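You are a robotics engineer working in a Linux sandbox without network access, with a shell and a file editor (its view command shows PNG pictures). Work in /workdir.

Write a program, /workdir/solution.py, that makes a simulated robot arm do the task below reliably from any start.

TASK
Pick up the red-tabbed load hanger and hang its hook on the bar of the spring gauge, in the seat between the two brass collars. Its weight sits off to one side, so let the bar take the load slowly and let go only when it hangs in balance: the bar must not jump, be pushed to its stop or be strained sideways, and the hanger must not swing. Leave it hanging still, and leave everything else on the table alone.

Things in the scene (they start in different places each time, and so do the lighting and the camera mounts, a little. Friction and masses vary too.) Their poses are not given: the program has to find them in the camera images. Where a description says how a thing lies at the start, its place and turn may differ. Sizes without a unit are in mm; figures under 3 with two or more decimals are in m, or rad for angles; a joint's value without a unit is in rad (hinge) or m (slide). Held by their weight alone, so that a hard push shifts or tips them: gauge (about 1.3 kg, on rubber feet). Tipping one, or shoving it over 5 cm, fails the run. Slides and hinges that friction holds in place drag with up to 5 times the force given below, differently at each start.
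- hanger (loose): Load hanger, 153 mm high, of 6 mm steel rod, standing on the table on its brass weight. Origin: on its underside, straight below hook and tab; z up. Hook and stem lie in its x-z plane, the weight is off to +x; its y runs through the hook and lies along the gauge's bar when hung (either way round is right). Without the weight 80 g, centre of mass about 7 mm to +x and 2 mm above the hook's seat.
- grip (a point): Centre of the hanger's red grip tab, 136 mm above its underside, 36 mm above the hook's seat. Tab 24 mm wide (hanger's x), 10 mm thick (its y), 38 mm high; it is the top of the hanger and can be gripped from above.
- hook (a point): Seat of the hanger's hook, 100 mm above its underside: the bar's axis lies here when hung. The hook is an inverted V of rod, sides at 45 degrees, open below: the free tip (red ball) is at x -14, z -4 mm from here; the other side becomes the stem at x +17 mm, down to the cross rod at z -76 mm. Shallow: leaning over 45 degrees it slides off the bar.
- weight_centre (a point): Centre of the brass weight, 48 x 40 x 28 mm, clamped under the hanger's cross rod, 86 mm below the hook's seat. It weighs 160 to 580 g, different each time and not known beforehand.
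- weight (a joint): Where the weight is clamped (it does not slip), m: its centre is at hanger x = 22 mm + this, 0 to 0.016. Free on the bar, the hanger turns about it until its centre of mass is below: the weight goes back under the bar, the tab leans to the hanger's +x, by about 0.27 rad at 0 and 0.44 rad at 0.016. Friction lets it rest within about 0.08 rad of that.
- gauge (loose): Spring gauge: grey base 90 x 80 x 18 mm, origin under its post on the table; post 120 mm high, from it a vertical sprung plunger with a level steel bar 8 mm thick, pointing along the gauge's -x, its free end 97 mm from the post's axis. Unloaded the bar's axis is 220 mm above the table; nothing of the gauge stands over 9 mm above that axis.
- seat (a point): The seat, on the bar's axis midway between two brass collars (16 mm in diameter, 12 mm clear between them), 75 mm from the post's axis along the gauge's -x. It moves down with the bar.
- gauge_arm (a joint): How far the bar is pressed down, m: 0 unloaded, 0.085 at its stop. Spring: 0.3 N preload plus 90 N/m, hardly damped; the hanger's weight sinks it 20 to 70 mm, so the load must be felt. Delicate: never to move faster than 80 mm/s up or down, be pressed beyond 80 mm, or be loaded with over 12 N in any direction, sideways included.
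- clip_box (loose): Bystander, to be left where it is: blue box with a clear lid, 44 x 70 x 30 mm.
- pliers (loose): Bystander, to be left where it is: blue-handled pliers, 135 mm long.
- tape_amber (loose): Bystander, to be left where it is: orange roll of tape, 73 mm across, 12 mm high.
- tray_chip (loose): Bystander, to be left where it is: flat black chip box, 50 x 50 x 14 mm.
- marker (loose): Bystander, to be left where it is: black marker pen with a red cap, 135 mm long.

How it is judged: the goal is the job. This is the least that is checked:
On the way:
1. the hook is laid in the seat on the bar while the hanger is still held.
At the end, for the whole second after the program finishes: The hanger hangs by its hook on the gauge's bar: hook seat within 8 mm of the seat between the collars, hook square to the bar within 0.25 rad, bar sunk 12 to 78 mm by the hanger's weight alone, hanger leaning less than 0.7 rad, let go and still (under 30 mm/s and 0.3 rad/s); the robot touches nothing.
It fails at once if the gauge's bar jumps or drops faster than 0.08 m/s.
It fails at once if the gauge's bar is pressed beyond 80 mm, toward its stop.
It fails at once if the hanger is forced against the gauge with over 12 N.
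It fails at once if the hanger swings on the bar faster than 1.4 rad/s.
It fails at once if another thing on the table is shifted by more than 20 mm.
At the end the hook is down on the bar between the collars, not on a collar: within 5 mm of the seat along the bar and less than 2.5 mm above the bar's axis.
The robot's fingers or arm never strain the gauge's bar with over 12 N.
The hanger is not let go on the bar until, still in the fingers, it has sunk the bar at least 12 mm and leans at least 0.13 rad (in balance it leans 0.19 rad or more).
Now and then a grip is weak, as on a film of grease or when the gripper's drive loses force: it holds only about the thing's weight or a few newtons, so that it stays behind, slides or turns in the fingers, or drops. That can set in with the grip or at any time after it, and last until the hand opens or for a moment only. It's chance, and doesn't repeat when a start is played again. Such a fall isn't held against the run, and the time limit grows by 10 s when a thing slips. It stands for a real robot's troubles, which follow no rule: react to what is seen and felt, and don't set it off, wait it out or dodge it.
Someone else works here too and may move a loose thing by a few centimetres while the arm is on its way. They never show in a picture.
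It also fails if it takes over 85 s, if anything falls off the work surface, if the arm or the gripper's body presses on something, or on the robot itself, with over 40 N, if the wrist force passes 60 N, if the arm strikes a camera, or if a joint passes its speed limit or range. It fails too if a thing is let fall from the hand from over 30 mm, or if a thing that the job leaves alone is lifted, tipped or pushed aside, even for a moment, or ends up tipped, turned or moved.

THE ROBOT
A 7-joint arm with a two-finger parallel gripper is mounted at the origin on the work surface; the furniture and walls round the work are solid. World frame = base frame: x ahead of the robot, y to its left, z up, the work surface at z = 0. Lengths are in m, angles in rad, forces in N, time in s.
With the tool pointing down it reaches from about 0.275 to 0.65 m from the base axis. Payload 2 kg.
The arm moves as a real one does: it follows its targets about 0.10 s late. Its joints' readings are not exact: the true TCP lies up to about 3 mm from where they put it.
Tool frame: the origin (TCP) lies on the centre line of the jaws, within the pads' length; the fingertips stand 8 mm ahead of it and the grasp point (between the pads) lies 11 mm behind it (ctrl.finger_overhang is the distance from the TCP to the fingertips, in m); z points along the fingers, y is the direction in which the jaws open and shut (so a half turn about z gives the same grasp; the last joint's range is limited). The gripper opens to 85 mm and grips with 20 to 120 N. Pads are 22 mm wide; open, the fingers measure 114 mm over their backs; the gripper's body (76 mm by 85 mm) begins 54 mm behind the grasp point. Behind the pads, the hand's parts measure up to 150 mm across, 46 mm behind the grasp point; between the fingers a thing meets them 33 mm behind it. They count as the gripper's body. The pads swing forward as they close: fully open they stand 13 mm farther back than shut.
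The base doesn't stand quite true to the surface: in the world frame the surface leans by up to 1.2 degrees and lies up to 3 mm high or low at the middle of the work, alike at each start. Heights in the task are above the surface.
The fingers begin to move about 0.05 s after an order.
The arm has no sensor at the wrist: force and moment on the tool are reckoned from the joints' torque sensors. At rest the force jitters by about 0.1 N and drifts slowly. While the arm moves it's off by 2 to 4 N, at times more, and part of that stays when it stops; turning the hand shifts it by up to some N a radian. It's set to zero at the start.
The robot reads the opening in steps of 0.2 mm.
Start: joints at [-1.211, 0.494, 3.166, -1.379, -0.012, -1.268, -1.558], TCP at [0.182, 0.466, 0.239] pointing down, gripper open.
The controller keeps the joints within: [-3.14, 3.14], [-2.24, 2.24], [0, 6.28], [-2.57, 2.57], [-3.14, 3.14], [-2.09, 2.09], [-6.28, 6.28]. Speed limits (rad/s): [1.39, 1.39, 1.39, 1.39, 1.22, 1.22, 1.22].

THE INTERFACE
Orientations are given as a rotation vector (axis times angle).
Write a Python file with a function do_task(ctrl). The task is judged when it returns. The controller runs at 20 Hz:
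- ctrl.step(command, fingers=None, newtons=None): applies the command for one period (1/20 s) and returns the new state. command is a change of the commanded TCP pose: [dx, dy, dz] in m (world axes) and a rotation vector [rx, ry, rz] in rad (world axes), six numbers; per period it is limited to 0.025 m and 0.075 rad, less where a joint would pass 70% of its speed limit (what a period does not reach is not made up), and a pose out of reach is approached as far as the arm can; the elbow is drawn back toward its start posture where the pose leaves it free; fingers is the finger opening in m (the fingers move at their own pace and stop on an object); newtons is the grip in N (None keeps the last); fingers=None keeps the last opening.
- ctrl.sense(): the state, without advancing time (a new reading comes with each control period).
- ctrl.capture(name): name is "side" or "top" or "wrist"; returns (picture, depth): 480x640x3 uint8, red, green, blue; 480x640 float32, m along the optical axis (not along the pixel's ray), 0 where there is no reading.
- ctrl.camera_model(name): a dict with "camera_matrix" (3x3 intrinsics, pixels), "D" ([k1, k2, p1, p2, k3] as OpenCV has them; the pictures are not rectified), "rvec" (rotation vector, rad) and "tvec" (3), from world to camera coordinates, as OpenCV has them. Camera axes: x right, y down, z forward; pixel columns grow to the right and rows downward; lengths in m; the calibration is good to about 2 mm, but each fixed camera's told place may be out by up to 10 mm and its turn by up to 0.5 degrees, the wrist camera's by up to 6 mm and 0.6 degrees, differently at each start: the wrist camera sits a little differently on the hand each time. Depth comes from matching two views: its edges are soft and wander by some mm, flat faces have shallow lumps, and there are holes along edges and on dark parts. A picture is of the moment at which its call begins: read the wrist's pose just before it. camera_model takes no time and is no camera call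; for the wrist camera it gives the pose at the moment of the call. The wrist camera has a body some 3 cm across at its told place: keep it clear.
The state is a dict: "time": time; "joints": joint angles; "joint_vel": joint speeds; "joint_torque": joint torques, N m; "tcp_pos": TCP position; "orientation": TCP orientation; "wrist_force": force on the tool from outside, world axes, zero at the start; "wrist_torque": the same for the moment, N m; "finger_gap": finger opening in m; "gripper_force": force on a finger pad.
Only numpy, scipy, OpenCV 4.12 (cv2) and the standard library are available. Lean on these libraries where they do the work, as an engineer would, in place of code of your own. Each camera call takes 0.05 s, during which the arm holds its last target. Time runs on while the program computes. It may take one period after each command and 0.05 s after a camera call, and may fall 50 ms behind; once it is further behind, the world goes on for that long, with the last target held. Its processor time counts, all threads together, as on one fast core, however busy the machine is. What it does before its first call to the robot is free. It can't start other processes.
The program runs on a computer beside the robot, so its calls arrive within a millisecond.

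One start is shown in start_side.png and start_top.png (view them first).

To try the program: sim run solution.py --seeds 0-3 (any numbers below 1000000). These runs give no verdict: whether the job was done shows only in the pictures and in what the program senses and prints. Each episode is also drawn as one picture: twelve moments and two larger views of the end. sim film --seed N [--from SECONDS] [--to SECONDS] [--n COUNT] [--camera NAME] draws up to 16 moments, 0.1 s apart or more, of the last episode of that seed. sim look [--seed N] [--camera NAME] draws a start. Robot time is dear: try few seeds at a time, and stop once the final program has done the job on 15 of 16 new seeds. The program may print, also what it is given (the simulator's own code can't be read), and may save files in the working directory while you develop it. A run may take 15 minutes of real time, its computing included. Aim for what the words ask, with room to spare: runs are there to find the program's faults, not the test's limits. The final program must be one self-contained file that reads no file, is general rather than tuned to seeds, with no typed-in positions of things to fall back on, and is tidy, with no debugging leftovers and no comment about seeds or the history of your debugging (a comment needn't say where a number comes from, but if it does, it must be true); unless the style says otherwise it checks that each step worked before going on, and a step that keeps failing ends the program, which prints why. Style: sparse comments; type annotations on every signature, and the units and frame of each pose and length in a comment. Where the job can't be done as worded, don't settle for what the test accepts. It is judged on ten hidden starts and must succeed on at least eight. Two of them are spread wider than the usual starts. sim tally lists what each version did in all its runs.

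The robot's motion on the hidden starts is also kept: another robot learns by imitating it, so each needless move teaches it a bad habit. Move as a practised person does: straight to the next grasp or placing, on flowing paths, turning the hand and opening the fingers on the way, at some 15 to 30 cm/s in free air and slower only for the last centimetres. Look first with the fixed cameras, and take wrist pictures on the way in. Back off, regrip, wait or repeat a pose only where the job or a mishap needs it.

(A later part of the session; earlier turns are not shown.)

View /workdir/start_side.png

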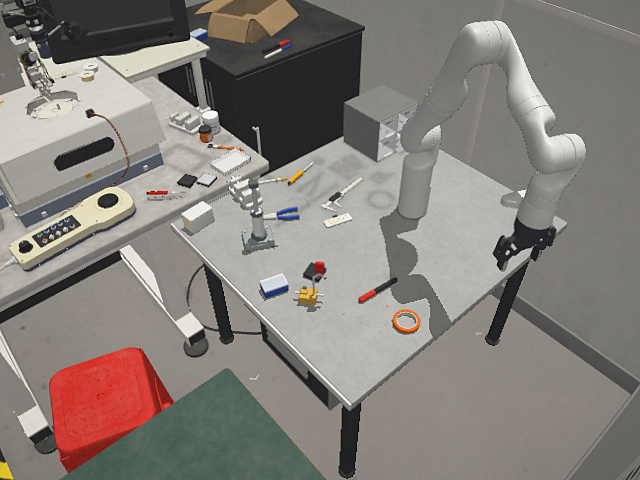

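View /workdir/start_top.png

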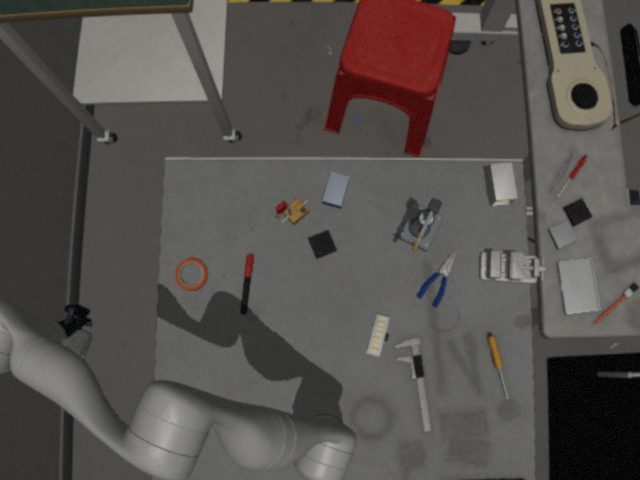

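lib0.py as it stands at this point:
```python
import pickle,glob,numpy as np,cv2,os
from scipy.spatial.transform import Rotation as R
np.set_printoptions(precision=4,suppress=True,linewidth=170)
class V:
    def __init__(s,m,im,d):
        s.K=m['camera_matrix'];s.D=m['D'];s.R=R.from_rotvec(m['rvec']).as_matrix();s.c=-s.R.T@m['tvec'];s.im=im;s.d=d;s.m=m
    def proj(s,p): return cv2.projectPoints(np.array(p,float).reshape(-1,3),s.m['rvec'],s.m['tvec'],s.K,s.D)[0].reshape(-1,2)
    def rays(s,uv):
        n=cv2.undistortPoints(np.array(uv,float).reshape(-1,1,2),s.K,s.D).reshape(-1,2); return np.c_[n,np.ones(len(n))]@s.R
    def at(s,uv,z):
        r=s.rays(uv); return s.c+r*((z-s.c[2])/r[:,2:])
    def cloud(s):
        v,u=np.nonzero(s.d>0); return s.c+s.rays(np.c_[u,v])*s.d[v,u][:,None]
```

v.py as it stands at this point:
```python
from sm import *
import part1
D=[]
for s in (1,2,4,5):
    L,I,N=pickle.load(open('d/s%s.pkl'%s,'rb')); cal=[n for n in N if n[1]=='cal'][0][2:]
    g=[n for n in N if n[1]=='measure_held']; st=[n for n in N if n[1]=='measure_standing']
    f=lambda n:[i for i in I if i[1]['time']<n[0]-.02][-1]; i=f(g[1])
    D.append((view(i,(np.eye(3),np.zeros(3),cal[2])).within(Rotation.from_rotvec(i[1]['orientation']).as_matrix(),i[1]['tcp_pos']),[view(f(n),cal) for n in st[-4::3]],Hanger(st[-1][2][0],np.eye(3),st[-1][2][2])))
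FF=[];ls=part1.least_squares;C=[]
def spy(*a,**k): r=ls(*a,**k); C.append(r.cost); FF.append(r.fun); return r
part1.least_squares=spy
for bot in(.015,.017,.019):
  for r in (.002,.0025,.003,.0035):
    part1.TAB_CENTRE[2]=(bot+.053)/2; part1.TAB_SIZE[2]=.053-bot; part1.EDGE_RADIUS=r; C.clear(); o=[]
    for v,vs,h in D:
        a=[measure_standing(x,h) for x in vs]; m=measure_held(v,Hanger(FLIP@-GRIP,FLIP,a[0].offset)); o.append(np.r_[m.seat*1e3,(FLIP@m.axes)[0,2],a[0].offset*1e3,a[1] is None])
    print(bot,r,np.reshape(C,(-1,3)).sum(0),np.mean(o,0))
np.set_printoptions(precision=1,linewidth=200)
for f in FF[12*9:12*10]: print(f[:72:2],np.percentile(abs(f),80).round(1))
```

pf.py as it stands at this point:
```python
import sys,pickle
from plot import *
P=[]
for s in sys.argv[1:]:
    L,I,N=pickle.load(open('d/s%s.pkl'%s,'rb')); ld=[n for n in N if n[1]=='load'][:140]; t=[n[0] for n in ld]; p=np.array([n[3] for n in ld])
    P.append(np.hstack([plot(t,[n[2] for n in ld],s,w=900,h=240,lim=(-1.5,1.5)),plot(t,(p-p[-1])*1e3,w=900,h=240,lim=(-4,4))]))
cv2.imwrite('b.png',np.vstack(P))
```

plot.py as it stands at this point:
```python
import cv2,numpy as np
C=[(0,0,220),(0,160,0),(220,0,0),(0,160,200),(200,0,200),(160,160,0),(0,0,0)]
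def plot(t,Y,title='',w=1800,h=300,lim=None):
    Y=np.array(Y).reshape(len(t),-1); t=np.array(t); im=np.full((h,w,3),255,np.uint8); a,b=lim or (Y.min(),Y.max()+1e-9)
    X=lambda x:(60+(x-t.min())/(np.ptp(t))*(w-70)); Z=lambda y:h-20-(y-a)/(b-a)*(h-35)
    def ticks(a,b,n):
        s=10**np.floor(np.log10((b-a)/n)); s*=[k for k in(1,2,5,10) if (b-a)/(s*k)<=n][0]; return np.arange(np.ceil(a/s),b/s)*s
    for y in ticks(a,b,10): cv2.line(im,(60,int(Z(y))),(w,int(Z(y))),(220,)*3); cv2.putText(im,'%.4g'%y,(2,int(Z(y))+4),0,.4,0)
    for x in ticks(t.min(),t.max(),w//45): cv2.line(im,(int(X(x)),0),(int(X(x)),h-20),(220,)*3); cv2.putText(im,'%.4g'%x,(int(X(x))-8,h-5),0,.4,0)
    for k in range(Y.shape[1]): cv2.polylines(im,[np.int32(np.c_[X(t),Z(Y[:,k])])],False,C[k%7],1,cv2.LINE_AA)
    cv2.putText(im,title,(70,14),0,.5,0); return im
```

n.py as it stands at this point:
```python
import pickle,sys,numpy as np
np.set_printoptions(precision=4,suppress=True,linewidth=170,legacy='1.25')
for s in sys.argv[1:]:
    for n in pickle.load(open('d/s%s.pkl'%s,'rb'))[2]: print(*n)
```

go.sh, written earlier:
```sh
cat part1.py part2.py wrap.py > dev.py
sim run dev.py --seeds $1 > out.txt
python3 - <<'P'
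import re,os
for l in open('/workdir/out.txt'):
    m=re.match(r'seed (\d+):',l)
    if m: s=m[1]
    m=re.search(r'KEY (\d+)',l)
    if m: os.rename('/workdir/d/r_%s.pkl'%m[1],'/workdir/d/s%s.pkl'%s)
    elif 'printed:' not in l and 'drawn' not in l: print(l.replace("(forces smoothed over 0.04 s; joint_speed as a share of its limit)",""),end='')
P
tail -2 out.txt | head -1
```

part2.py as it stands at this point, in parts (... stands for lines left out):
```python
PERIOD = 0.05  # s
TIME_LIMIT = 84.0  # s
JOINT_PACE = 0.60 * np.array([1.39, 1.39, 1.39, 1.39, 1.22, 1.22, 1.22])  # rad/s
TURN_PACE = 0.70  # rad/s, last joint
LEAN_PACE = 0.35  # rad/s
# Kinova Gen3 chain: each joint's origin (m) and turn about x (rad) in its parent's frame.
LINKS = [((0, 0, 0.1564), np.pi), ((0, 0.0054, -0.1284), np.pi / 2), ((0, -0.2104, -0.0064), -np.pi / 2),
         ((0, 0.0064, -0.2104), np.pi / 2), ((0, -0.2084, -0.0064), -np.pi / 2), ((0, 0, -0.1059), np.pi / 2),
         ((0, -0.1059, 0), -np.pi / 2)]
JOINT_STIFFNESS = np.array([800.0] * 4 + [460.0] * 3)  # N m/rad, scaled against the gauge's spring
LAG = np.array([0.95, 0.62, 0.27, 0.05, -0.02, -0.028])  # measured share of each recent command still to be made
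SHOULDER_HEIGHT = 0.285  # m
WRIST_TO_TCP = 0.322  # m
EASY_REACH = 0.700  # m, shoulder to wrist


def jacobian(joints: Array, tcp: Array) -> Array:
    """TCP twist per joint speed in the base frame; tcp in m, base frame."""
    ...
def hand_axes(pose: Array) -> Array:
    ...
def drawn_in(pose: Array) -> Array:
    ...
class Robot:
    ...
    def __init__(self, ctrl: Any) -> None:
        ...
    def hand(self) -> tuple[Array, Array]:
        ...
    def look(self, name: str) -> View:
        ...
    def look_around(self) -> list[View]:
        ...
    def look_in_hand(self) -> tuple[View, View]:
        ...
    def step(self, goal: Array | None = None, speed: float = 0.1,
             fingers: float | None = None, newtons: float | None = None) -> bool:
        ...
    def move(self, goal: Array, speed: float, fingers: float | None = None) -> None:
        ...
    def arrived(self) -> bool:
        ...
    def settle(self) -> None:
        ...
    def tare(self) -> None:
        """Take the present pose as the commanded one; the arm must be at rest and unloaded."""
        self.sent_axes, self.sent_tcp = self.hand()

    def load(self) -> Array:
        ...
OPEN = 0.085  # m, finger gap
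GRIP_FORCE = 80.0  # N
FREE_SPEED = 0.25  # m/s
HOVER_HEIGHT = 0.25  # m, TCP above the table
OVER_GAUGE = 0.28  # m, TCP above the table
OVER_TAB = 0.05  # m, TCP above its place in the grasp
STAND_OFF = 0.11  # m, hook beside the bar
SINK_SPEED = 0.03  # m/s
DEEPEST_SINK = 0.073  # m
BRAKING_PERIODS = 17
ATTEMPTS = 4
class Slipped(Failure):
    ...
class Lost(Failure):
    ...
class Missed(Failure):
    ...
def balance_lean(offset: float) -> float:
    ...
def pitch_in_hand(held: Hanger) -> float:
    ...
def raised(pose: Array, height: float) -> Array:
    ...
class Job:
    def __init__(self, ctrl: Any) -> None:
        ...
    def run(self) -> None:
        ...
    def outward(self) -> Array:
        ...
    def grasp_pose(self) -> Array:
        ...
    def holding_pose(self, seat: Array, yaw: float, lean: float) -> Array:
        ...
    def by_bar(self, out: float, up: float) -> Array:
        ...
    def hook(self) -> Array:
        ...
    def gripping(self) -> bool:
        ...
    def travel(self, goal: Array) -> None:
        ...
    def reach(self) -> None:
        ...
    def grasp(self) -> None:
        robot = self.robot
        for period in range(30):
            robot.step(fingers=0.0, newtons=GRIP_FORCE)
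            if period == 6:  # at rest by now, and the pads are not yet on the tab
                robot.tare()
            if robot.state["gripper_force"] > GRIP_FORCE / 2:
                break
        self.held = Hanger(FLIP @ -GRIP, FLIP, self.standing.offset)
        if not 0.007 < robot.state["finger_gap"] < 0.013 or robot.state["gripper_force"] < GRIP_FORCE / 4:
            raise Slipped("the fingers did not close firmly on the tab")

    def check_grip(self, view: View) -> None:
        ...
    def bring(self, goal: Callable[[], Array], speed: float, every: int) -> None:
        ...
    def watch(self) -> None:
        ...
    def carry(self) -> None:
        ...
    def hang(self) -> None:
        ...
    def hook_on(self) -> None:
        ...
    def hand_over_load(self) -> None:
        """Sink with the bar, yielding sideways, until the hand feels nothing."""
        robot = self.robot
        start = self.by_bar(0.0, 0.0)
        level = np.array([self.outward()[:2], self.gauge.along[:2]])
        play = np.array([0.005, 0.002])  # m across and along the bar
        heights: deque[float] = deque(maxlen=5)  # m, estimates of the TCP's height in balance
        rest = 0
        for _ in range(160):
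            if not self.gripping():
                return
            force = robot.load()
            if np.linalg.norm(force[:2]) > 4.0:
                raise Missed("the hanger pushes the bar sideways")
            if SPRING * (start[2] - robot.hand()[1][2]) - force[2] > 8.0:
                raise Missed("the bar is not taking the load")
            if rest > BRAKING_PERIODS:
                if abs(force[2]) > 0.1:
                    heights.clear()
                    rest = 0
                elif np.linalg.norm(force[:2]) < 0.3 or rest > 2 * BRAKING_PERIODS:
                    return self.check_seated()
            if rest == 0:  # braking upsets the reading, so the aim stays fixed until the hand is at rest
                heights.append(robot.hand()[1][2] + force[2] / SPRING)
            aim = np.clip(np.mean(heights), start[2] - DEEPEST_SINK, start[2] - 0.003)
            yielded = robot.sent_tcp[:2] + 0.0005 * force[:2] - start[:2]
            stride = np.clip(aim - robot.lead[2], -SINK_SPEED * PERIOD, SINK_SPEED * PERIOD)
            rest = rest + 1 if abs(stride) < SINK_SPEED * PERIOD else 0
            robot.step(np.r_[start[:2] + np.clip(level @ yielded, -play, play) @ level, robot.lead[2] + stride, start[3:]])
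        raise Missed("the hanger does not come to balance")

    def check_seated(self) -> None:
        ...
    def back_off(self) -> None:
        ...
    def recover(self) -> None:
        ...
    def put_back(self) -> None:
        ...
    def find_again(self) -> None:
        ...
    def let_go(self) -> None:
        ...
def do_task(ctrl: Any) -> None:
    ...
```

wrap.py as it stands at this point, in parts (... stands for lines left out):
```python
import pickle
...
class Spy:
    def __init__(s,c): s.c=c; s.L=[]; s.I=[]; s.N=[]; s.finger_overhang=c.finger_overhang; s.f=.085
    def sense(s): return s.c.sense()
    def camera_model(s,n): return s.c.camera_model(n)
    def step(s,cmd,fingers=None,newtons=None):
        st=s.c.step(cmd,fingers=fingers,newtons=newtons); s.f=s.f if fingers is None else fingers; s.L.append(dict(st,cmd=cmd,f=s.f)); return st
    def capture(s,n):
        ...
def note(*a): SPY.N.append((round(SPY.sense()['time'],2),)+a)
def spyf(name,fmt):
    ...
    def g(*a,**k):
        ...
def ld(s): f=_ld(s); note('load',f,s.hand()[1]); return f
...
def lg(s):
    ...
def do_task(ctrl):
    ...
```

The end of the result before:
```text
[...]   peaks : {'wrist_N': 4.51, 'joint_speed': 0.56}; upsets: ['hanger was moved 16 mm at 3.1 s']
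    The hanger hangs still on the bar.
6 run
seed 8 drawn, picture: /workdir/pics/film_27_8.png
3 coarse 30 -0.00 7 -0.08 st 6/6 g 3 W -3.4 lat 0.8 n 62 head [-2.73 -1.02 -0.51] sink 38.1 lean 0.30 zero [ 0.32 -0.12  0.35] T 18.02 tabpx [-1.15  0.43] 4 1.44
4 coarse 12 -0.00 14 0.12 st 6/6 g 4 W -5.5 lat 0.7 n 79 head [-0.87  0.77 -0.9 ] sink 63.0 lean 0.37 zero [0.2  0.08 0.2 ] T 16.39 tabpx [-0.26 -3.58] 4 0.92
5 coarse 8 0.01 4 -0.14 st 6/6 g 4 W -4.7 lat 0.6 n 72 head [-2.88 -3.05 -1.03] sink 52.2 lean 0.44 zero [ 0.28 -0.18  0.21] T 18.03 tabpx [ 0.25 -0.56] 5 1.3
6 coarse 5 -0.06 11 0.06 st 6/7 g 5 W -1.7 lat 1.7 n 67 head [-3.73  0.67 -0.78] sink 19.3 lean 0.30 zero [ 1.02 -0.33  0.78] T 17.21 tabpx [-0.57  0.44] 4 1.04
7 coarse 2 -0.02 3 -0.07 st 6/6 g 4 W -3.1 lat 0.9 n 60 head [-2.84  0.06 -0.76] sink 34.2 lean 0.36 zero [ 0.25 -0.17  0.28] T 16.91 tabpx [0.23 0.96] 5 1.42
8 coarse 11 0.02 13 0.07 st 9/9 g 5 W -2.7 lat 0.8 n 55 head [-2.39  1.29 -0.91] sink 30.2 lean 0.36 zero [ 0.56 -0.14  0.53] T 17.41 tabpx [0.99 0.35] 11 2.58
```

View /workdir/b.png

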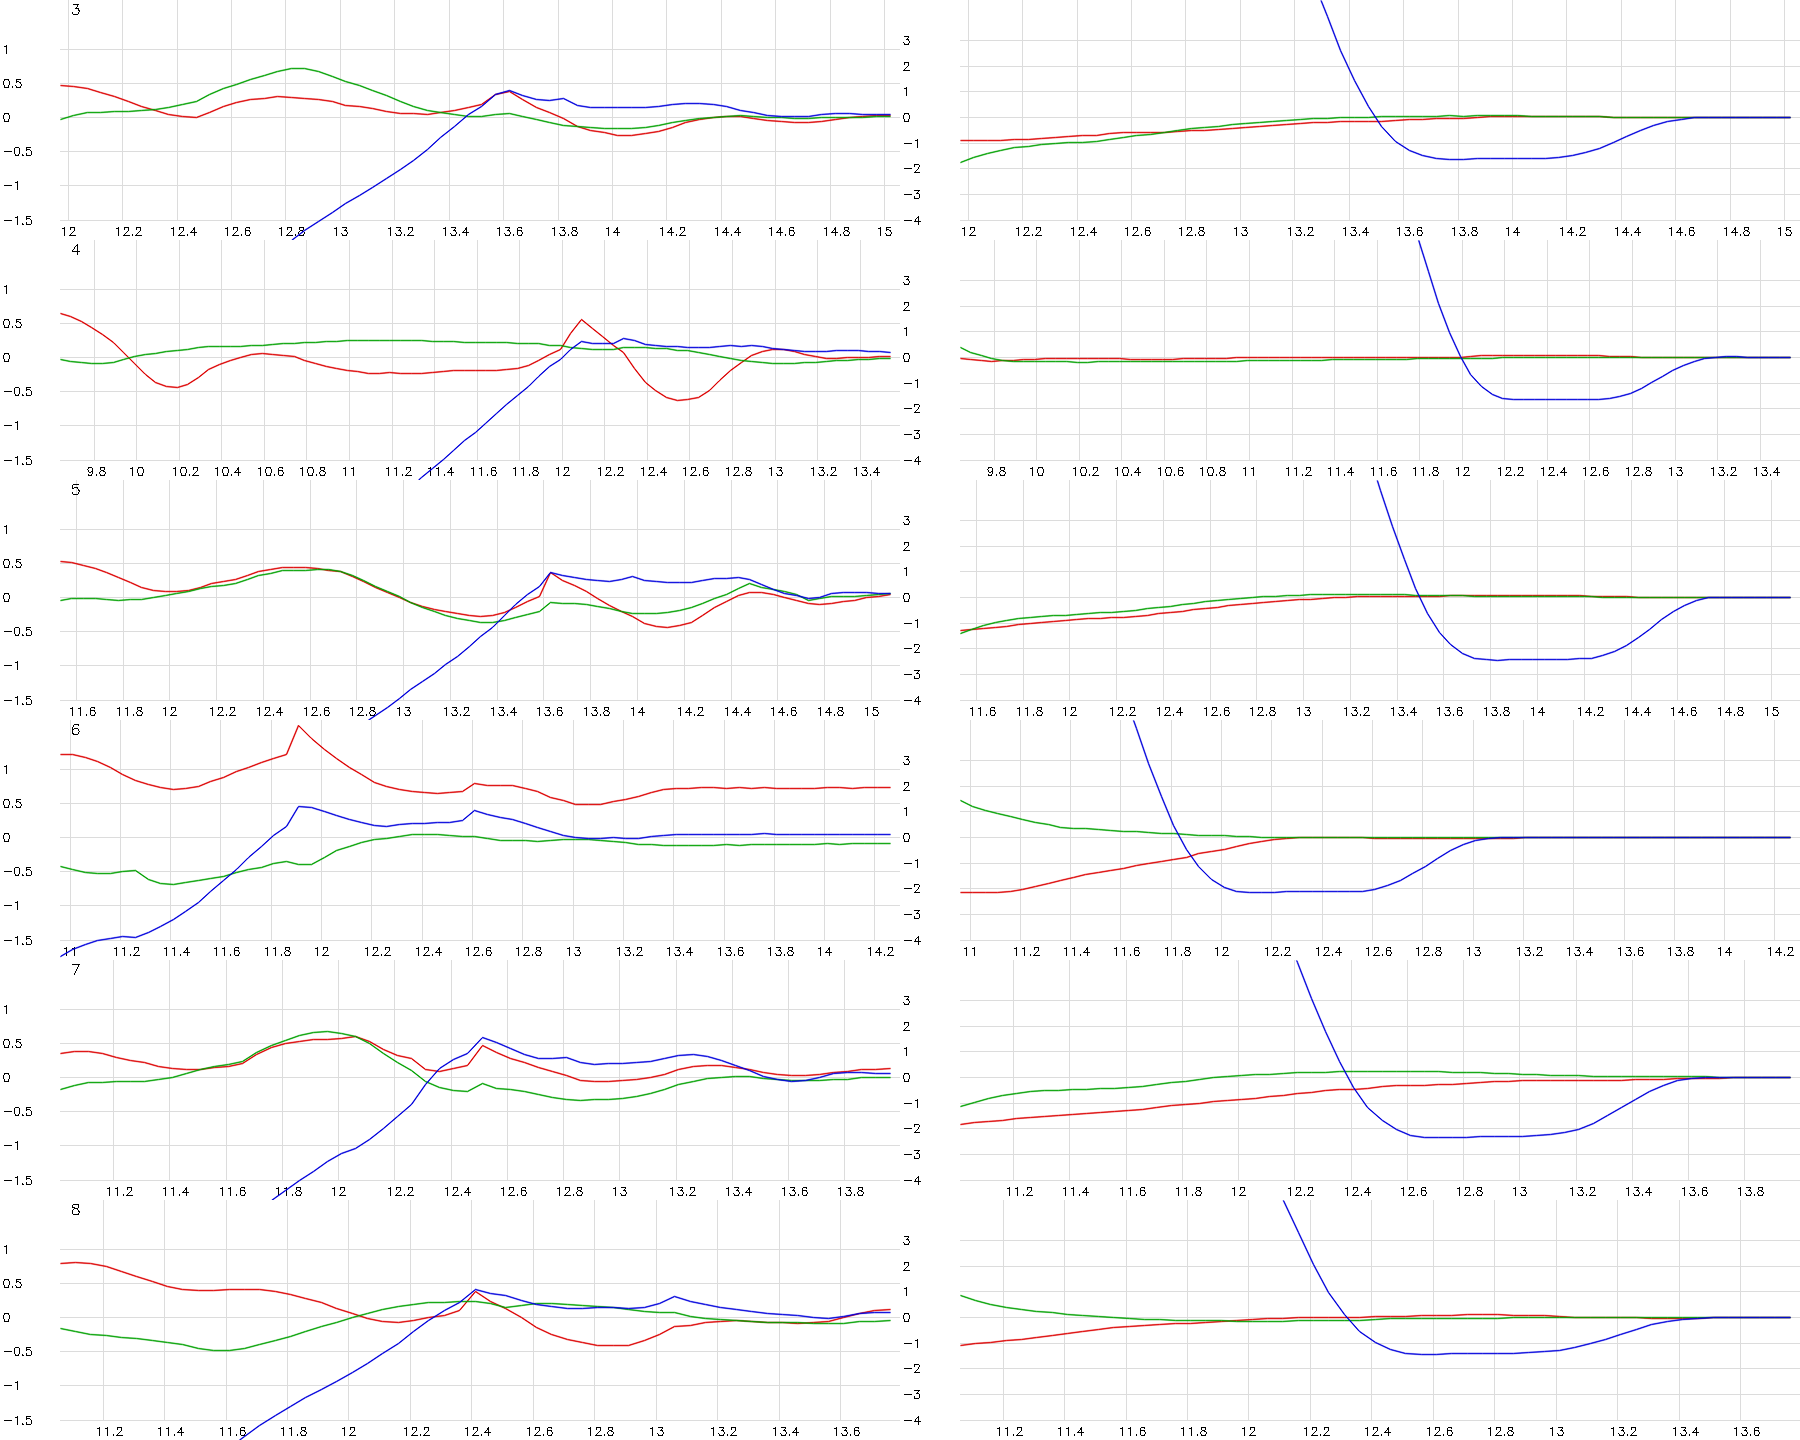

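```bash
cd /workdir; cat > v.py <<'E'
from lib0 import *
np.set_printoptions(precision=0)
for s in range(3,9):
    L,I,N=pickle.load(open('d/s%s.pkl'%s,'rb')); g=lambda k:np.array([l[k] for l in L]); t=g('time')
    e=(g('tcp_pos')-I[0][1]['tcp_pos']-np.cumsum(g('cmd')[:,:3],0))*1e6
    k=np.argmax(g('f')==0); v=abs(g('joint_vel'))/[1.39,1.39,1.39,1.39,1.22,1.22,1.22]; j=np.unravel_index(v.argmax(),v.shape)
    print(s,'end',e[-1],'closing',np.linalg.norm(e[k:k+16],axis=1),g('finger_gap')[k:k+16]*1e3,t[k].round(1),t[j[0]].round(1),j[1])
E
python3 v.py
```

```text
3 end [-389.  589.  370.] closing [ 903.  844.  808.  787.  779.  781.  785. 1556. 1298. 1006.  851. 1065.  833.  718. 1478. 3355.] [85. 79. 73. 66. 59. 51. 44. 36. 28. 20. 12.  9.  9.  9.  9.  9.] 6.2 4.9 3
4 end [-2. -1. -0.] closing [ 169.  221.  208.  162.  110.   72.   45.   69.   48.   28.   91.  301.  264.  713. 1838. 3739.] [85. 79. 73. 66. 59. 51. 44. 36. 28. 20. 12.  9.  9.  9.  9.  9.] 4.7 1.3 6
5 end [-1.  2.  1.] closing [ 129.  153.  150.  125.   93.   64.   43.   68.   51.   27.   17.  252.  223.  717. 1850. 3746.] [85. 79. 73. 66. 59. 51. 44. 36. 28. 20. 12.  9.  9.  9.  9.  9.] 6.4 8.6 6
6 end [ 2. -2. -0.] closing [ 131.  159.  174.  144.  102.   68.   42.   65.   44.   23.   12.  282.  106.  594. 1736. 3437.] [85. 79. 73. 66. 59. 51. 44. 36. 28. 20. 12.  9.  9.  9.  9.  9.] 3.8 5.9 6
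7 end [-0.  1.  1.] closing [ 225.  222.  183.  131.   88.   58.   35.   57.   41.   21.    9.  308.  173.  611. 1755. 3650.] [85. 79. 73. 66. 59. 51. 44. 36. 28. 20. 12.  9.  9.  9.  9.  9.] 5.5 7.8 6
8 end [-1. -4.  0.] closing [ 140.  166.  157.  124.   91.   62.   41.   64.   46.   27.   16.  264.   49.  586. 1746. 3560.] [85. 79. 73. 66. 59. 51. 44. 36. 28. 20. 12.  9.  9.  9.  9.  9.] 4.8 6.8 6
```

```bash
cd /workdir; python3 - <<'E'
s=open('part2.py').read()
s=s.replace('''        """Take the present pose as the commanded one; the arm must be at rest and unloaded."""
        self.sent_axes, self.sent_tcp = self.hand()
''','''        """Write off any motion the controller has dropped; the arm must be at rest and unloaded."""
        if np.linalg.norm(self.hand()[1] - self.sent_tcp) > 1.5e-5:
            self.sent_axes, self.sent_tcp = self.hand()
''')
s=s.replace('''        for period in range(30):
            robot.step(fingers=0.0, newtons=GRIP_FORCE)
            if period == 6:''','''        for period in range(40):
            robot.step(fingers=max(0.0, OPEN - 0.0042 * (period + 1)), newtons=GRIP_FORCE)
            if period == 15:''')
s=s.replace('''heights.append(robot.hand()[1][2] + force[2] / SPRING)''','''felt_at = robot.hand()[1][2] - robot.commands[1][2] * LOAD_DELAY / PERIOD
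                heights.append(felt_at + force[2] / SPRING)''').replace("SHOULDER_HEIGHT =","LOAD_DELAY = 0.06  # s, by which the servos' give trails the load\nSHOULDER_HEIGHT =")
open('part2.py','w').write(s)
E
bash go.sh 9-16; python3 sm.py 9 16; python3 pf.py 9 10 11 12 13
```

View /workdir/a.png

```text
seed 9: ran (18.23 s, 0.33 s of it while the program computed)
  peaks : {'wrist_N': 5.6, 'joint_speed': 0.58}; upsets: ['hanger was moved 22 mm at 3.5 s']
    The hanger hangs still on the bar.
seed 10: ran (20.36 s, 0.36 s of it while the program computed)
  peaks : {'wrist_N': 7.07, 'joint_speed': 0.6}
    The hanger hangs still on the bar.
seed 11: ran (15.64 s, 0.29 s of it while the program computed)
  peaks : {'wrist_N': 5.13, 'joint_speed': 0.53}
    The hanger hangs still on the bar.
seed 12: ran (18.44 s, 0.34 s of it while the program computed)
  peaks : {'wrist_N': 4.48, 'joint_speed': 0.64}
    The hanger hangs still on the bar.
seed 13: ran (19.15 s, 0.35 s of it while the program computed)
  peaks : {'wrist_N': 4.77, 'joint_speed': 0.54}; upsets: ['hanger was moved 32 mm at 2.8 s']
    The hanger hangs still on the bar.
seed 14: ran (21.47 s, 0.38 s of it while the program computed)
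  peaks : {'wrist_N': 6.61, 'joint_speed': 0.69}
    The hanger hangs still on the bar.
seed 15: ran (17.56 s, 0.31 s of it while the program computed)
  peaks : {'wrist_N': 6.86, 'joint_speed': 0.6}
    The hanger hangs still on the bar.
seed 16: ran (17.81 s, 0.36 s of it while the program computed)
  peaks : {'wrist_N': 5.27, 'joint_speed': 0.61}; upsets: ['hanger was moved 20 mm at 4.0 s']
    The hanger hangs still on the bar.
8 run
seed 16 drawn, picture: /workdir/pics/film_35_16.png
9 coarse 13 -0.07 12 -0.09 st 9/9 g 4 W -4.1 lat 0.8 n 50 head [-2.02 -0.23 -0.82] sink 45.7 lean 0.35 zero [-0.05 -0.03 -0.03] T 16.71 tabpx [ 0.05 -1.74] 5 1.03
10 coarse 6 0.02 11 0.11 st 6/6 g 5 W -5.3 lat 0.7 n 61 head [-1.57  1.65 -1.31] sink 60.8 lean 0.43 zero [-0.   -0.01 -0.01] T 18.81 tabpx [-0.09 -1.35] 5 1.08
11 coarse 4 -0.00 7 -0.04 st 6/6 g 4 W -3.6 lat 0.6 n 48 head [-1.1   0.37 -0.41] sink 39.8 lean 0.38 zero [-0.03 -0.02 -0.03] T 14.18 tabpx [ 1.35 -0.18] 4 0.68
12 coarse 2 -0.02 2 -0.02 st 6/6 g 3 W -2.3 lat 0.6 n 36 head [-2.01 -0.18  0.31] sink 24.2 lean 0.42 zero [-0.04 -0.04 -0.05] T 16.93 tabpx [-0.48  0.08] 5 1.13
13 coarse 9 0.02 7 -0.11 st 7/7 g 5 W -3.5 lat 0.8 n 60 head [-2.34 -1.95 -0.63] sink 37.2 lean 0.44 zero [-0.02 -0.06 -0.05] T 17.62 tabpx [ 0.91 -1.52] 5 1.58
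14 coarse 9 0.01 7 0.04 st 6/6 g 5 W -5.2 lat 0.6 n 59 head [-1.62 -0.77 -0.39] sink 58.1 lean 0.38 zero [-0.01 -0.01 -0.02] T 19.93 tabpx [-0.83 -1.46] 5 0.95
15 coarse 10 0.01 7 -0.00 st 6/6 g 6 W -5.2 lat 0.8 n 61 head [-1.95  1.13 -1.53] sink 59.0 lean 0.44 zero [-0.03 -0.01 -0.02] T 16.07 tabpx [-0.77 -0.78] 5 1.11
16 coarse 20 0.01 10 -0.02 st 7/7 g 4 W -2.9 lat 0.6 n 38 head [-2.34 -0.9  -0.42] sink 31.7 lean 0.41 zero [-0.02 -0.02 -0.01] T 16.31 tabpx [0.21 0.49] 5 1.32
```

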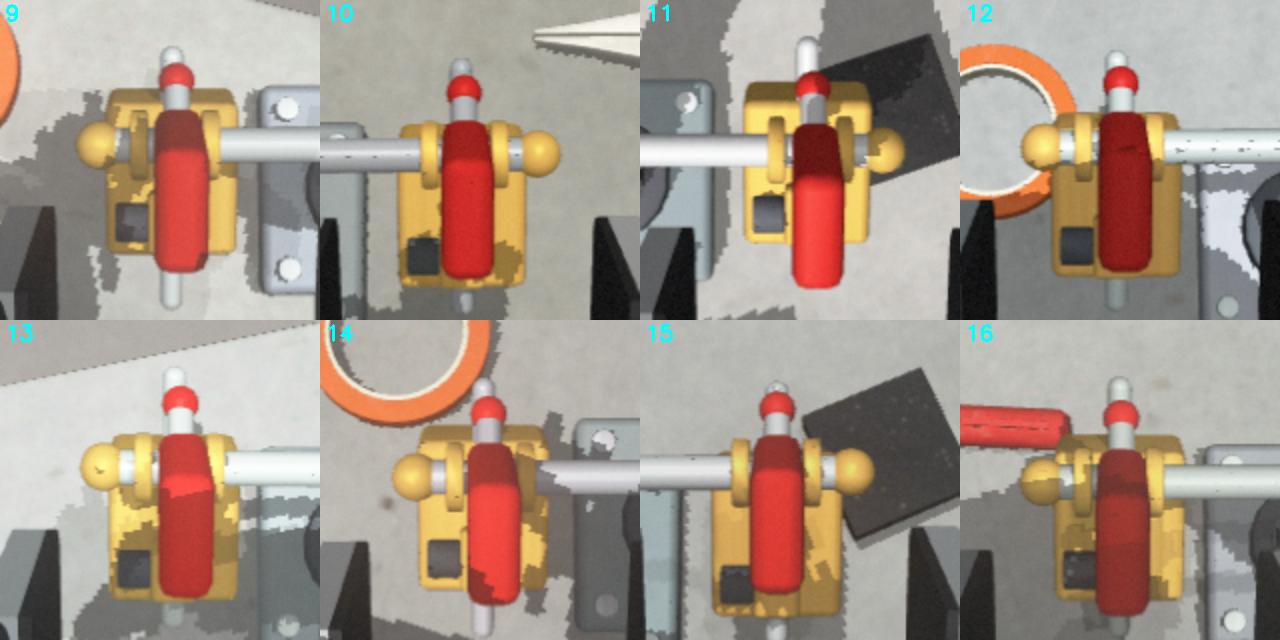

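```bash
cd /workdir; cat part1.py part2.py > solution.py; python3 - <<'E'
s=open('wrap.py').read()
s=s.replace("        st=s.c.step(","""        now=s.c.sense()
        if s.tg is None and now['gripper_force']>30: s.tg=now['time']
        if fingers is not None: s.f=fingers
        if FAULT and s.tg is not None:
            if s.f>.02: s.over=True
            fingers=FAULT[2] if not s.over and FAULT[0]<=now['time']-s.tg<FAULT[0]+FAULT[1] else s.f
        st=s.c.step(""").replace("s.f=s.f if fingers is None else fingers; ","").replace("s.f=.085","s.f=.085; s.tg=None; s.over=False")
open('wrap.py','w').write(s)
E
sed -i 's/^cat part1.py part2.py wrap.py > dev.py/(cat part1.py part2.py wrap.py; echo "FAULT=${2:-None}") > dev.py/' go.sh
bash go.sh 20-20 "(0,99,.0103)"; bash go.sh 21-21 "(1.3,99,.00995)"; bash go.sh 22-22 "(1.5,.3,.011)"; bash go.sh 23-23 "(2.6,.3,.011)"
cat > sp.py <<'E'
import sys
from lib0 import *; from plot import *
P=[]
for s in sys.argv[1:]:
    L,I,N=pickle.load(open('d/s%s.pkl'%s,'rb')); g=lambda k:np.array([l[k] for l in L]); t=g('time'); p=g('tcp_pos')
    P+=[plot(t[1:],np.c_[np.linalg.norm(np.diff(p,axis=0),axis=1)/np.diff(t),p[1:,2],g('finger_gap')[1:]],s+' speed, z, gap')]
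cv2.imwrite('b.png',np.vstack(P))
E
python3 sp.py 10 11 13 14
```

View /workdir/b.png

```text
seed 20: ran (21.0 s, 0.35 s of it while the program computed)
  peaks : {'wrist_N': 6.34, 'joint_speed': 0.55}; upsets: ['hanger was moved 26 mm at 2.9 s']
    Trying again: the hanger moved in the fingers.
    The hanger hangs still on the bar.
1 run
seed 20 drawn, picture: /workdir/pics/film_36_20.png
seed 21: ran (26.79 s, 0.39 s of it while the program computed)
  peaks : {'wrist_N': 8.53, 'joint_speed': 0.62}
    Trying again: the hanger moved in the fingers.
    The hanger hangs still on the bar.
1 run
seed 21 drawn, picture: /workdir/pics/film_37_21.png
seed 22: ran (9.87 s, 0.23 s of it while the program computed)
  peaks : {'wrist_N': 6.14, 'joint_speed': 0.6}
    Trying again: the hanger moved in the fingers.
    Stopped: the hanger is no longer standing on the table.
1 run
seed 22 drawn, picture: /workdir/pics/film_38_22.png
seed 23: ran (28.3 s, 0.4 s of it while the program computed)
  peaks : {'wrist_N': 5.19, 'joint_speed': 0.65}; upsets: ['hanger was moved 27 mm at 1.7 s']
    Trying again: the hanger moved in the fingers.
    Trying again: the wrist camera does not show the hanger standing.
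    Trying again: the wrist camera does not show the hanger standing.
    Stopped: the wrist camera does not show the hanger standing.
1 run
seed 23 drawn, picture: /workdir/pics/film_39_23.png
```

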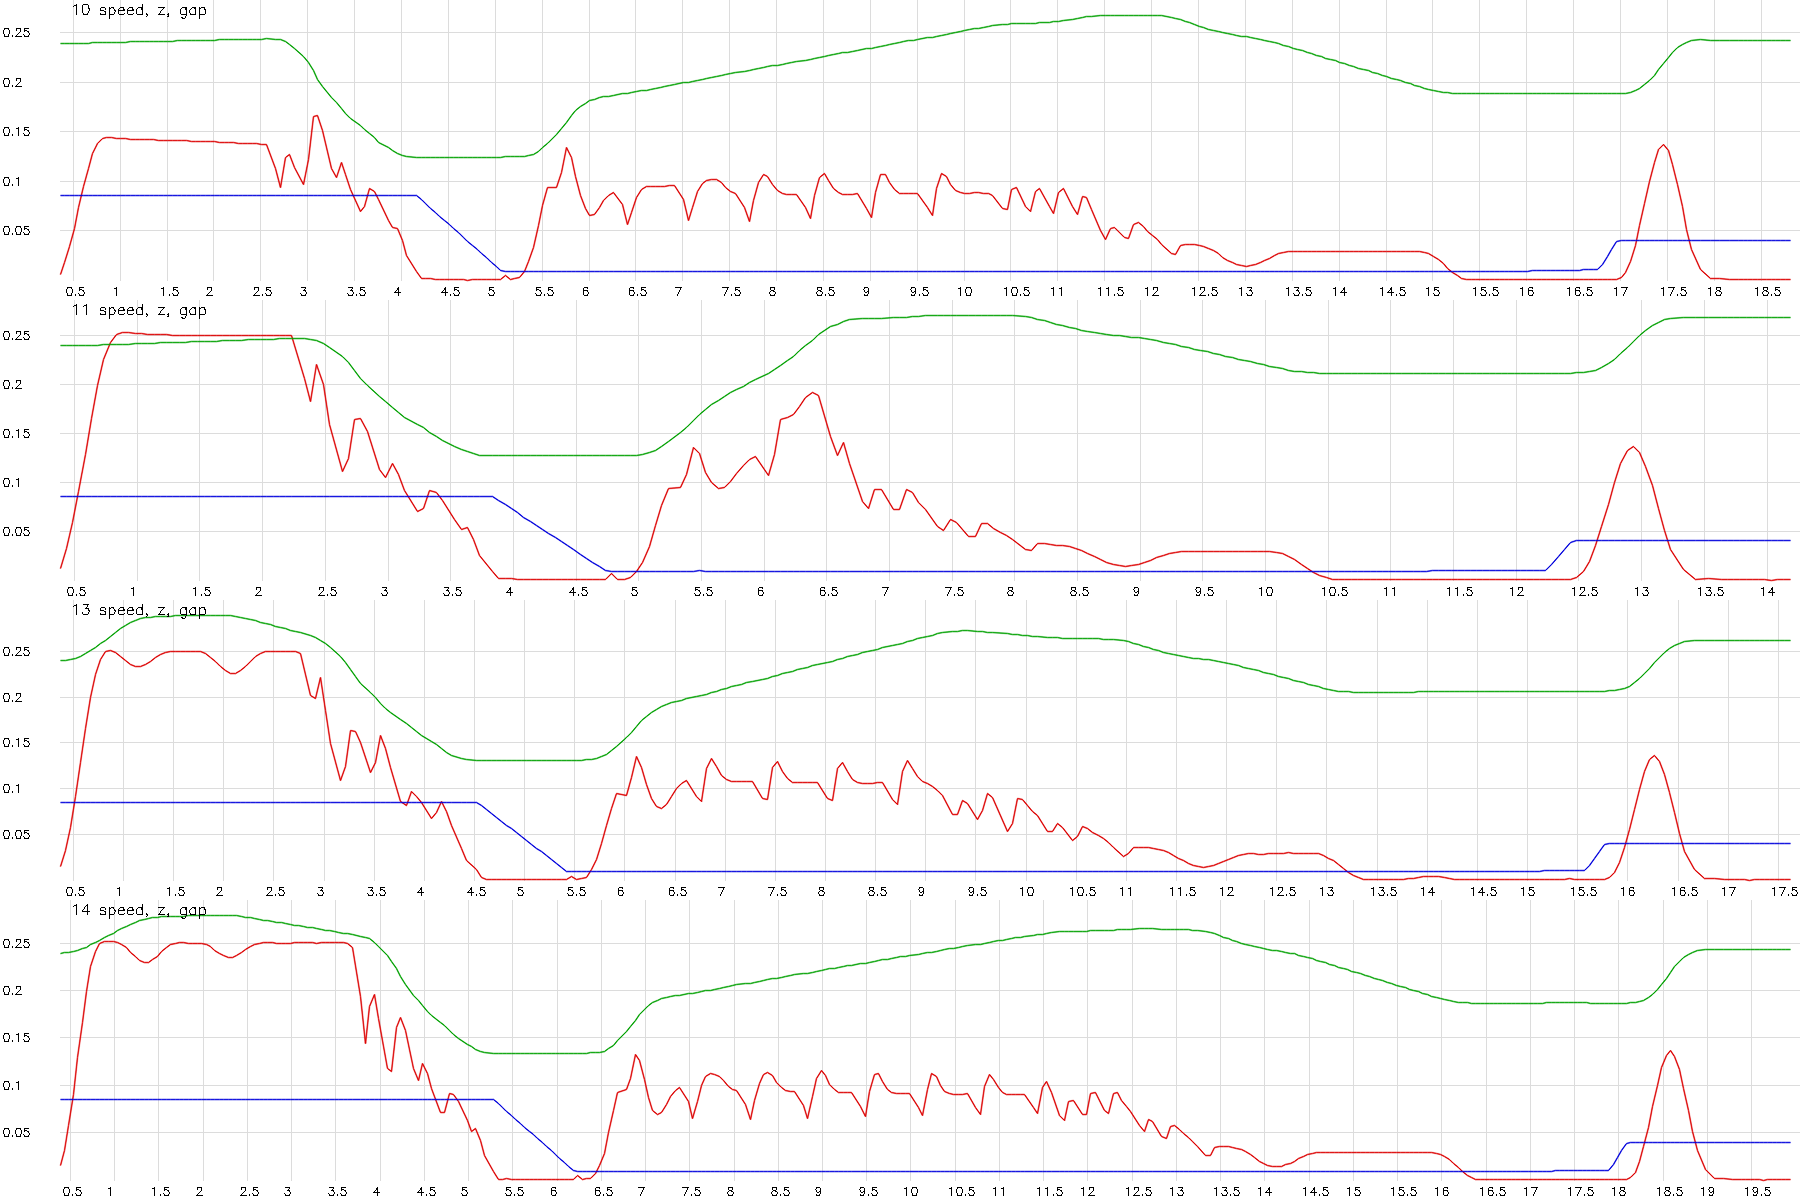

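View /workdir/pics/film_38_22.png

View /workdir/pics/film_39_23.png

```bash
cd /workdir; python3 n.py 20 21 | grep -E "held|stand" | cut -c1-110; python3 - <<'E'
import pickle,numpy as np
for s in range(3,17):
    L,I,N=pickle.load(open('/workdir/d/s%s.pkl'%s,'rb')); h=np.array([np.r_[n[2][0]*1e3,n[2][1]] for n in N if n[1]=='measure_held' and n[2]]); f=np.array([l['gripper_force'] for l in L if l['f']==0]); print(s,h[0].round(2),np.ptp(h,axis=0).round(2),f[2:].min().round())
E
```

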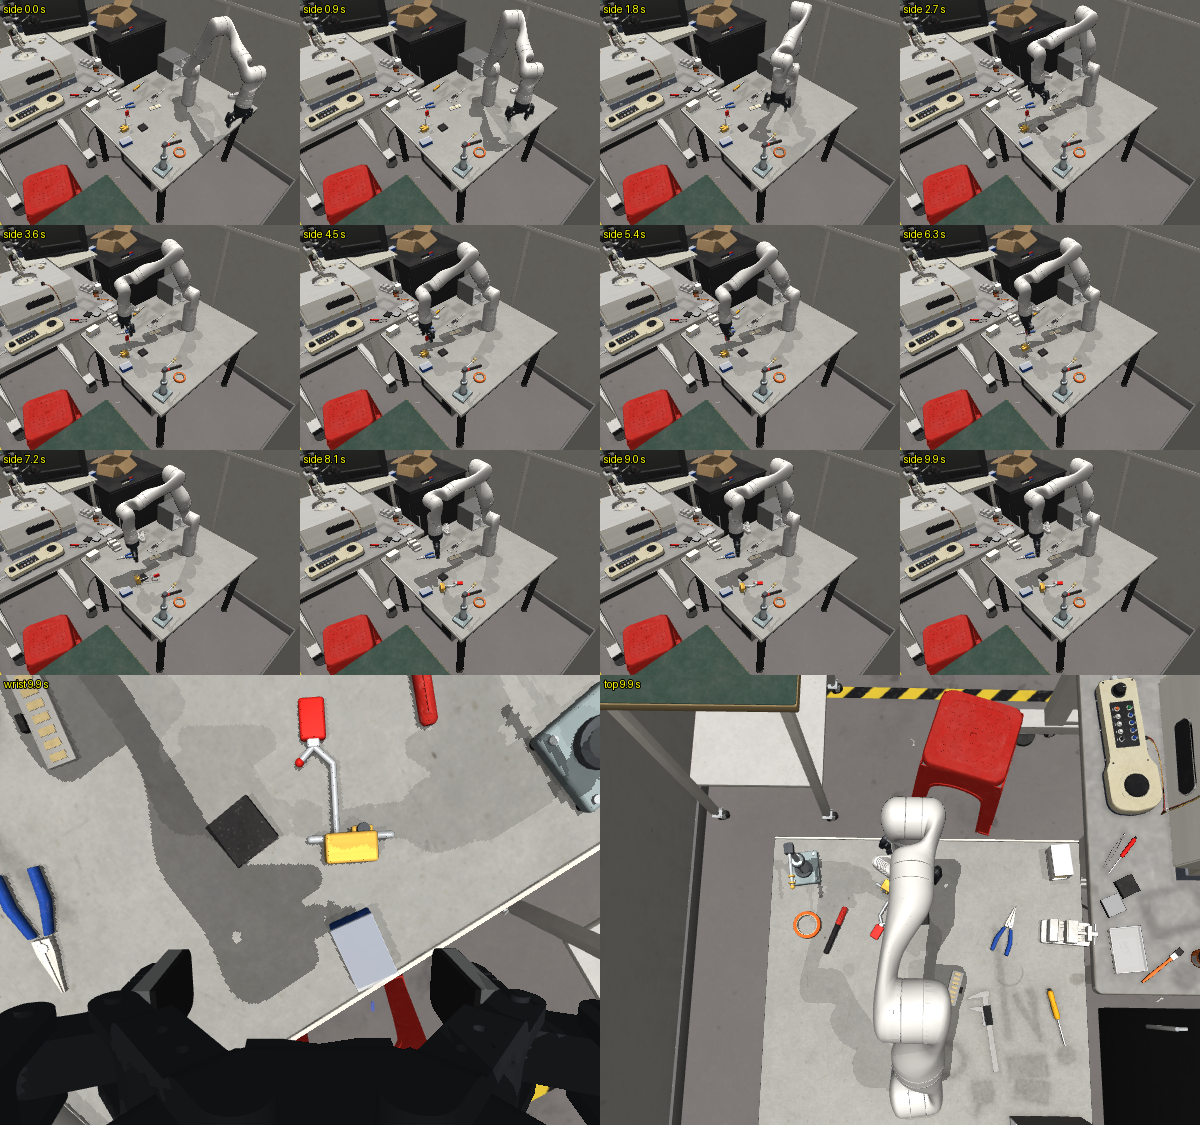

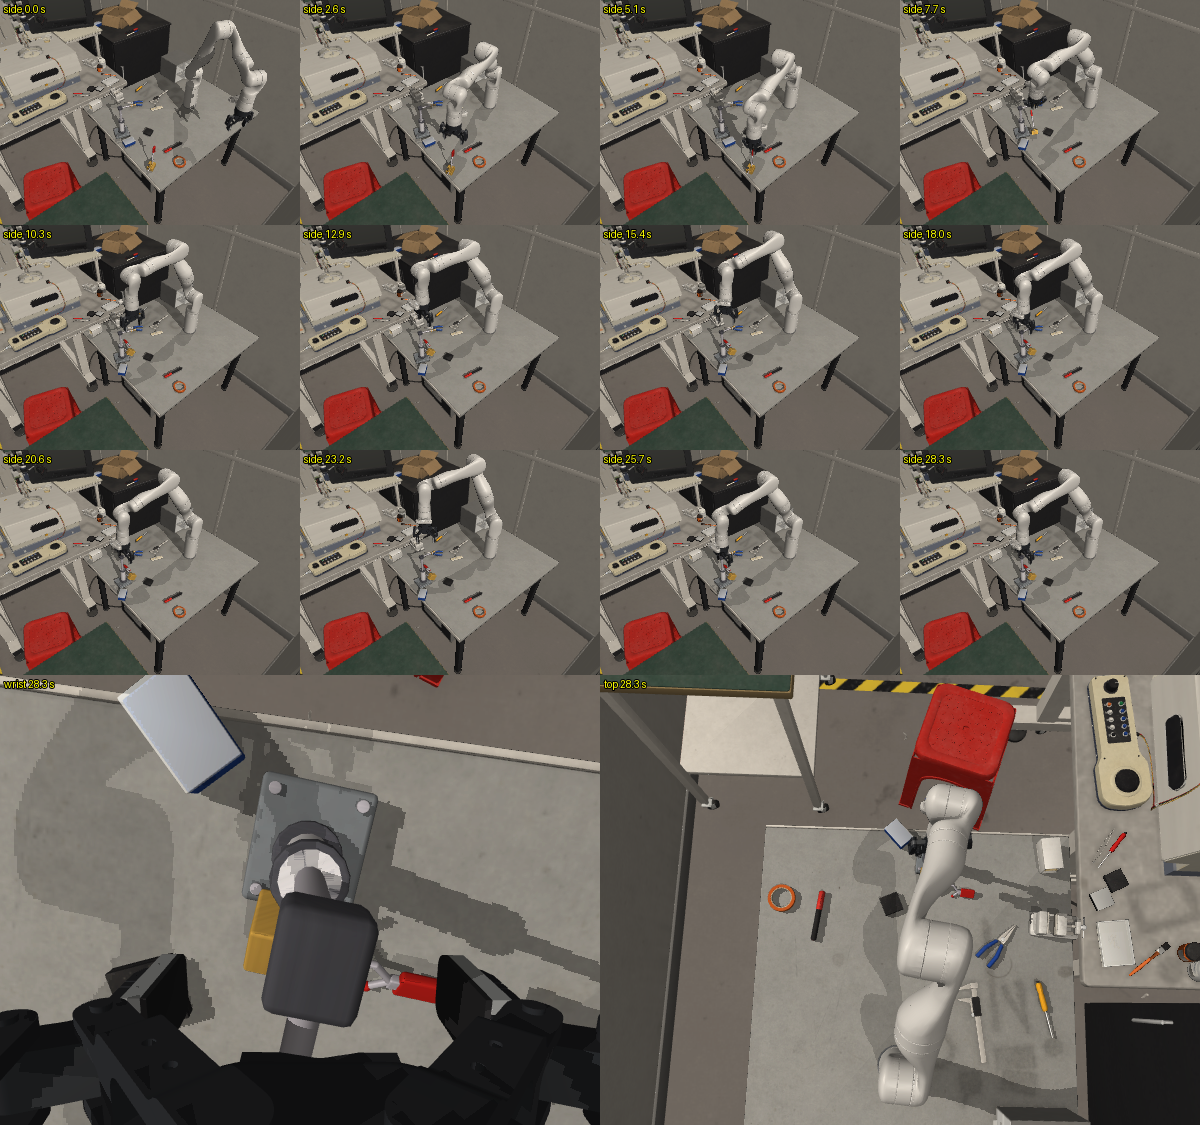

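```text
3.21 measure_standing (array([ 0.4108, -0.1612,  0.1014]), -2.061822949006297, 0.028931905618958108)
3.51 measure_standing (array([ 0.4111, -0.161 ,  0.1012]), -2.050639944756996, 0.029593500324256172)
3.81 measure_standing (array([ 0.4113, -0.1608,  0.1014]), -2.0574117838058634, 0.02939720579039372)
4.11 measure_standing (array([ 0.4114, -0.1607,  0.1013]), -2.0563799762270847, 0.029314223784422205)
4.41 measure_standing (array([ 0.4114, -0.1606,  0.1014]), -2.0581552511868875, 0.02927553602563475)
4.71 measure_standing (array([ 0.4116, -0.1605,  0.1014]), -2.0576884570244878, 0.0293571064838464)
4.81 measure_standing (array([ 0.4117, -0.1605,  0.1015]), -2.0554496720010196, 0.0293987458543355)
6.31 measure_held (array([-0.0005, -0.    ,  0.0415]), -0.0008280866998663199, (True,))
6.51 measure_held (array([-0.0003,  0.0002,  0.0615]), -0.0009743644397436062, ())
7.61 measure_standing (array([ 0.4116, -0.1604,  0.1016]), -2.0556522534511315, 0.02938027812856684)
7.91 measure_standing (array([ 0.4115, -0.1604,  0.1014]), -2.0550641320052834, 0.02929737043987713)
8.21 measure_standing (array([ 0.4116, -0.1603,  0.1015]), -2.0561152792432598, 0.02940454827218606)
8.41 measure_standing (array([ 0.4117, -0.1602,  0.1016]), -2.055609801752915, 0.029308547599375515)
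9.91 measure_held (array([-0.0006,  0.0001,  0.025 ]), 0.0006774833938585174, (True,))
10.61 measure_held (array([-0.0005,  0.0001,  0.025 ]), -0.0007981633699617171, (True,))
11.26 measure_held (array([-0.0004,  0.0001,  0.0251]), -0.0021875236636563953, (True,))
11.51 measure_held (array([-0.0004,  0.0001,  0.025 ]), -0.003297816289983149, (True,))
11.76 measure_held (array([-0.0004,  0.0001,  0.0251]), -0.003137031094616609, (True,))
12.01 measure_held (array([-0.0004,  0.0001,  0.025 ]), -0.0032220113843061814, (True,))
12.31 measure_held (array([-0.0004,  0.0001,  0.0251]), -0.0016305309403898483, (False,))
12.56 measure_held (array([-0.0004,  0.0001,  0.0251]), -0.0010368426972332632, (False,))
13.06 measure_held (array([-0.0004,  0.0001,  0.025 ]), -0.0012694190088090149, (False,))
16.56 measure_held (array([-0.0004,  0.0002,  0.025 ]), -0.00026670394998230053, (False,))
4.67 measure_standing (array([0.4759, 0.0793, 0.1016]), 3.0486523886688115, 0.03315206257962382)
4.97 measure_standing (array([0.4758, 0.0795, 0.1017]), 3.045797769723166, 0.033222891287214874)
5.27 measure_standing (array([0.4756, 0.0798, 0.1019]), 3.045963922868785, 0.03315592455415301)
5.57 measure_standing (array([0.4752, 0.0801, 0.102 ]), 3.0496157990416357, 0.03296510899494936)
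5.87 measure_standing (array([0.4751, 0.0802, 0.1022]), 3.0479718762574697, 0.03296428656145564)
6.17 measure_standing (array([0.475 , 0.0803, 0.1024]), 3.0477145118568014, 0.03295959498213356)
7.67 measure_held (array([-0.0008, -0.    ,  0.0243]), 0.00460274205896004, (True,))
8.37 measure_held (array([-0.0008, -0.    ,  0.0243]), 0.004400019957914788, (True,))
9.02 measure_held (array([-0.0053, -0.0001,  0.0253]), 0.11599489376298897, (True,))
10.27 measure_held (array([-0.0079, -0.0001,  0.0257]), 0.17931171763737885, ())
11.72 measure_standing (array([0.4986, 0.0778, 0.1022]), 3.045842658888151, 0.03333522220611936)
12.02 measure_standing (array([0.4981, 0.0778, 0.1022]), 3.046966659970872, 0.03303220799395667)
12.32 measure_standing (array([0.4982, 0.0777, 0.102 ]), 3.049218215356485, 0.03305010630901393)
12.62 measure_standing (array([0.4982, 0.0776, 0.102 ]), 3.0470070378005008, 0.033038391780213325)
12.92 measure_standing (array([0.4981, 0.0777, 0.1021]), 3.047532663947176, 0.03303727195006328)
13.22 measure_standing (array([0.4978, 0.0779, 0.1023]), 3.047760841688892, 0.03293803183046672)
13.52 measure_standing (array([0.4977, 0.078 , 0.1024]), 3.0463444327006934, 0.03294744832680623)
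15.02 measure_held (array([-0.0007, -0.    ,  0.0243]), 0.004642490113188564, (True,))
15.72 measure_held (array([-0.0008, -0.    ,  0.0243]), 0.004553812575159617, (True,))
16.37 measure_held (array([-0.0008, -0.    ,  0.0242]), 0.004455391257792105, (True,))
17.02 measure_held (array([-0.0008, -0.    ,  0.0242]), 0.00449776566711621, (True,))
17.67 measure_held (array([-0.0007, -0.    ,  0.0241]), 0.004742538117101832, (True,))
17.97 measure_held (array([-0.0008, -0.0001,  0.0242]), 0.004203407714331135, (True,))
18.22 measure_held (array([-0.0008, -0.0001,  0.0242]), 0.005771123980794642, (True,))
18.47 measure_held (array([-0.0008, -0.0001,  0.0242]), 0.004464989272512911, (True,))
18.92 measure_held (array([-0.0008, -0.    ,  0.0242]), 0.006827777070435244, (False,))
19.17 measure_held (array([-0.0008, -0.    ,  0.0243]), 0.0070348224182832444, (False,))
19.62 measure_held (array([-0.0008, -0.    ,  0.0242]), 0.006545182751198995, (False,))
22.42 measure_held (array([-0.0008, -0.0001,  0.0243]), 0.007528414824776375, (False,))
3 [-0.21  0.15 25.69 -0.  ] [0.2  0.08 0.42 0.05] 0.0
4 [-0.26  2.86 25.36  0.  ] [0.11 0.12 0.23 0.  ] 0.0
5 [-0.2   1.53 25.84  0.  ] [0.17 0.06 0.34 0.02] 0.0
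6 [-2.000e-01 -0.000e+00  2.505e+01 -1.000e-02] [0.14 0.05 0.16 0.  ] 0.0
7 [-0.47 -0.1  24.93 -0.  ] [0.12 0.08 0.19 0.05] 0.0
8 [ 3.600e-01 -2.400e-01  2.579e+01 -1.000e-02] [0.18 0.06 0.27 0.  ] 0.0
Traceback (most recent call last):
  File "<stdin>", line 3, in <module>
ValueError: zero-size array to reduction operation minimum which has no identity
```

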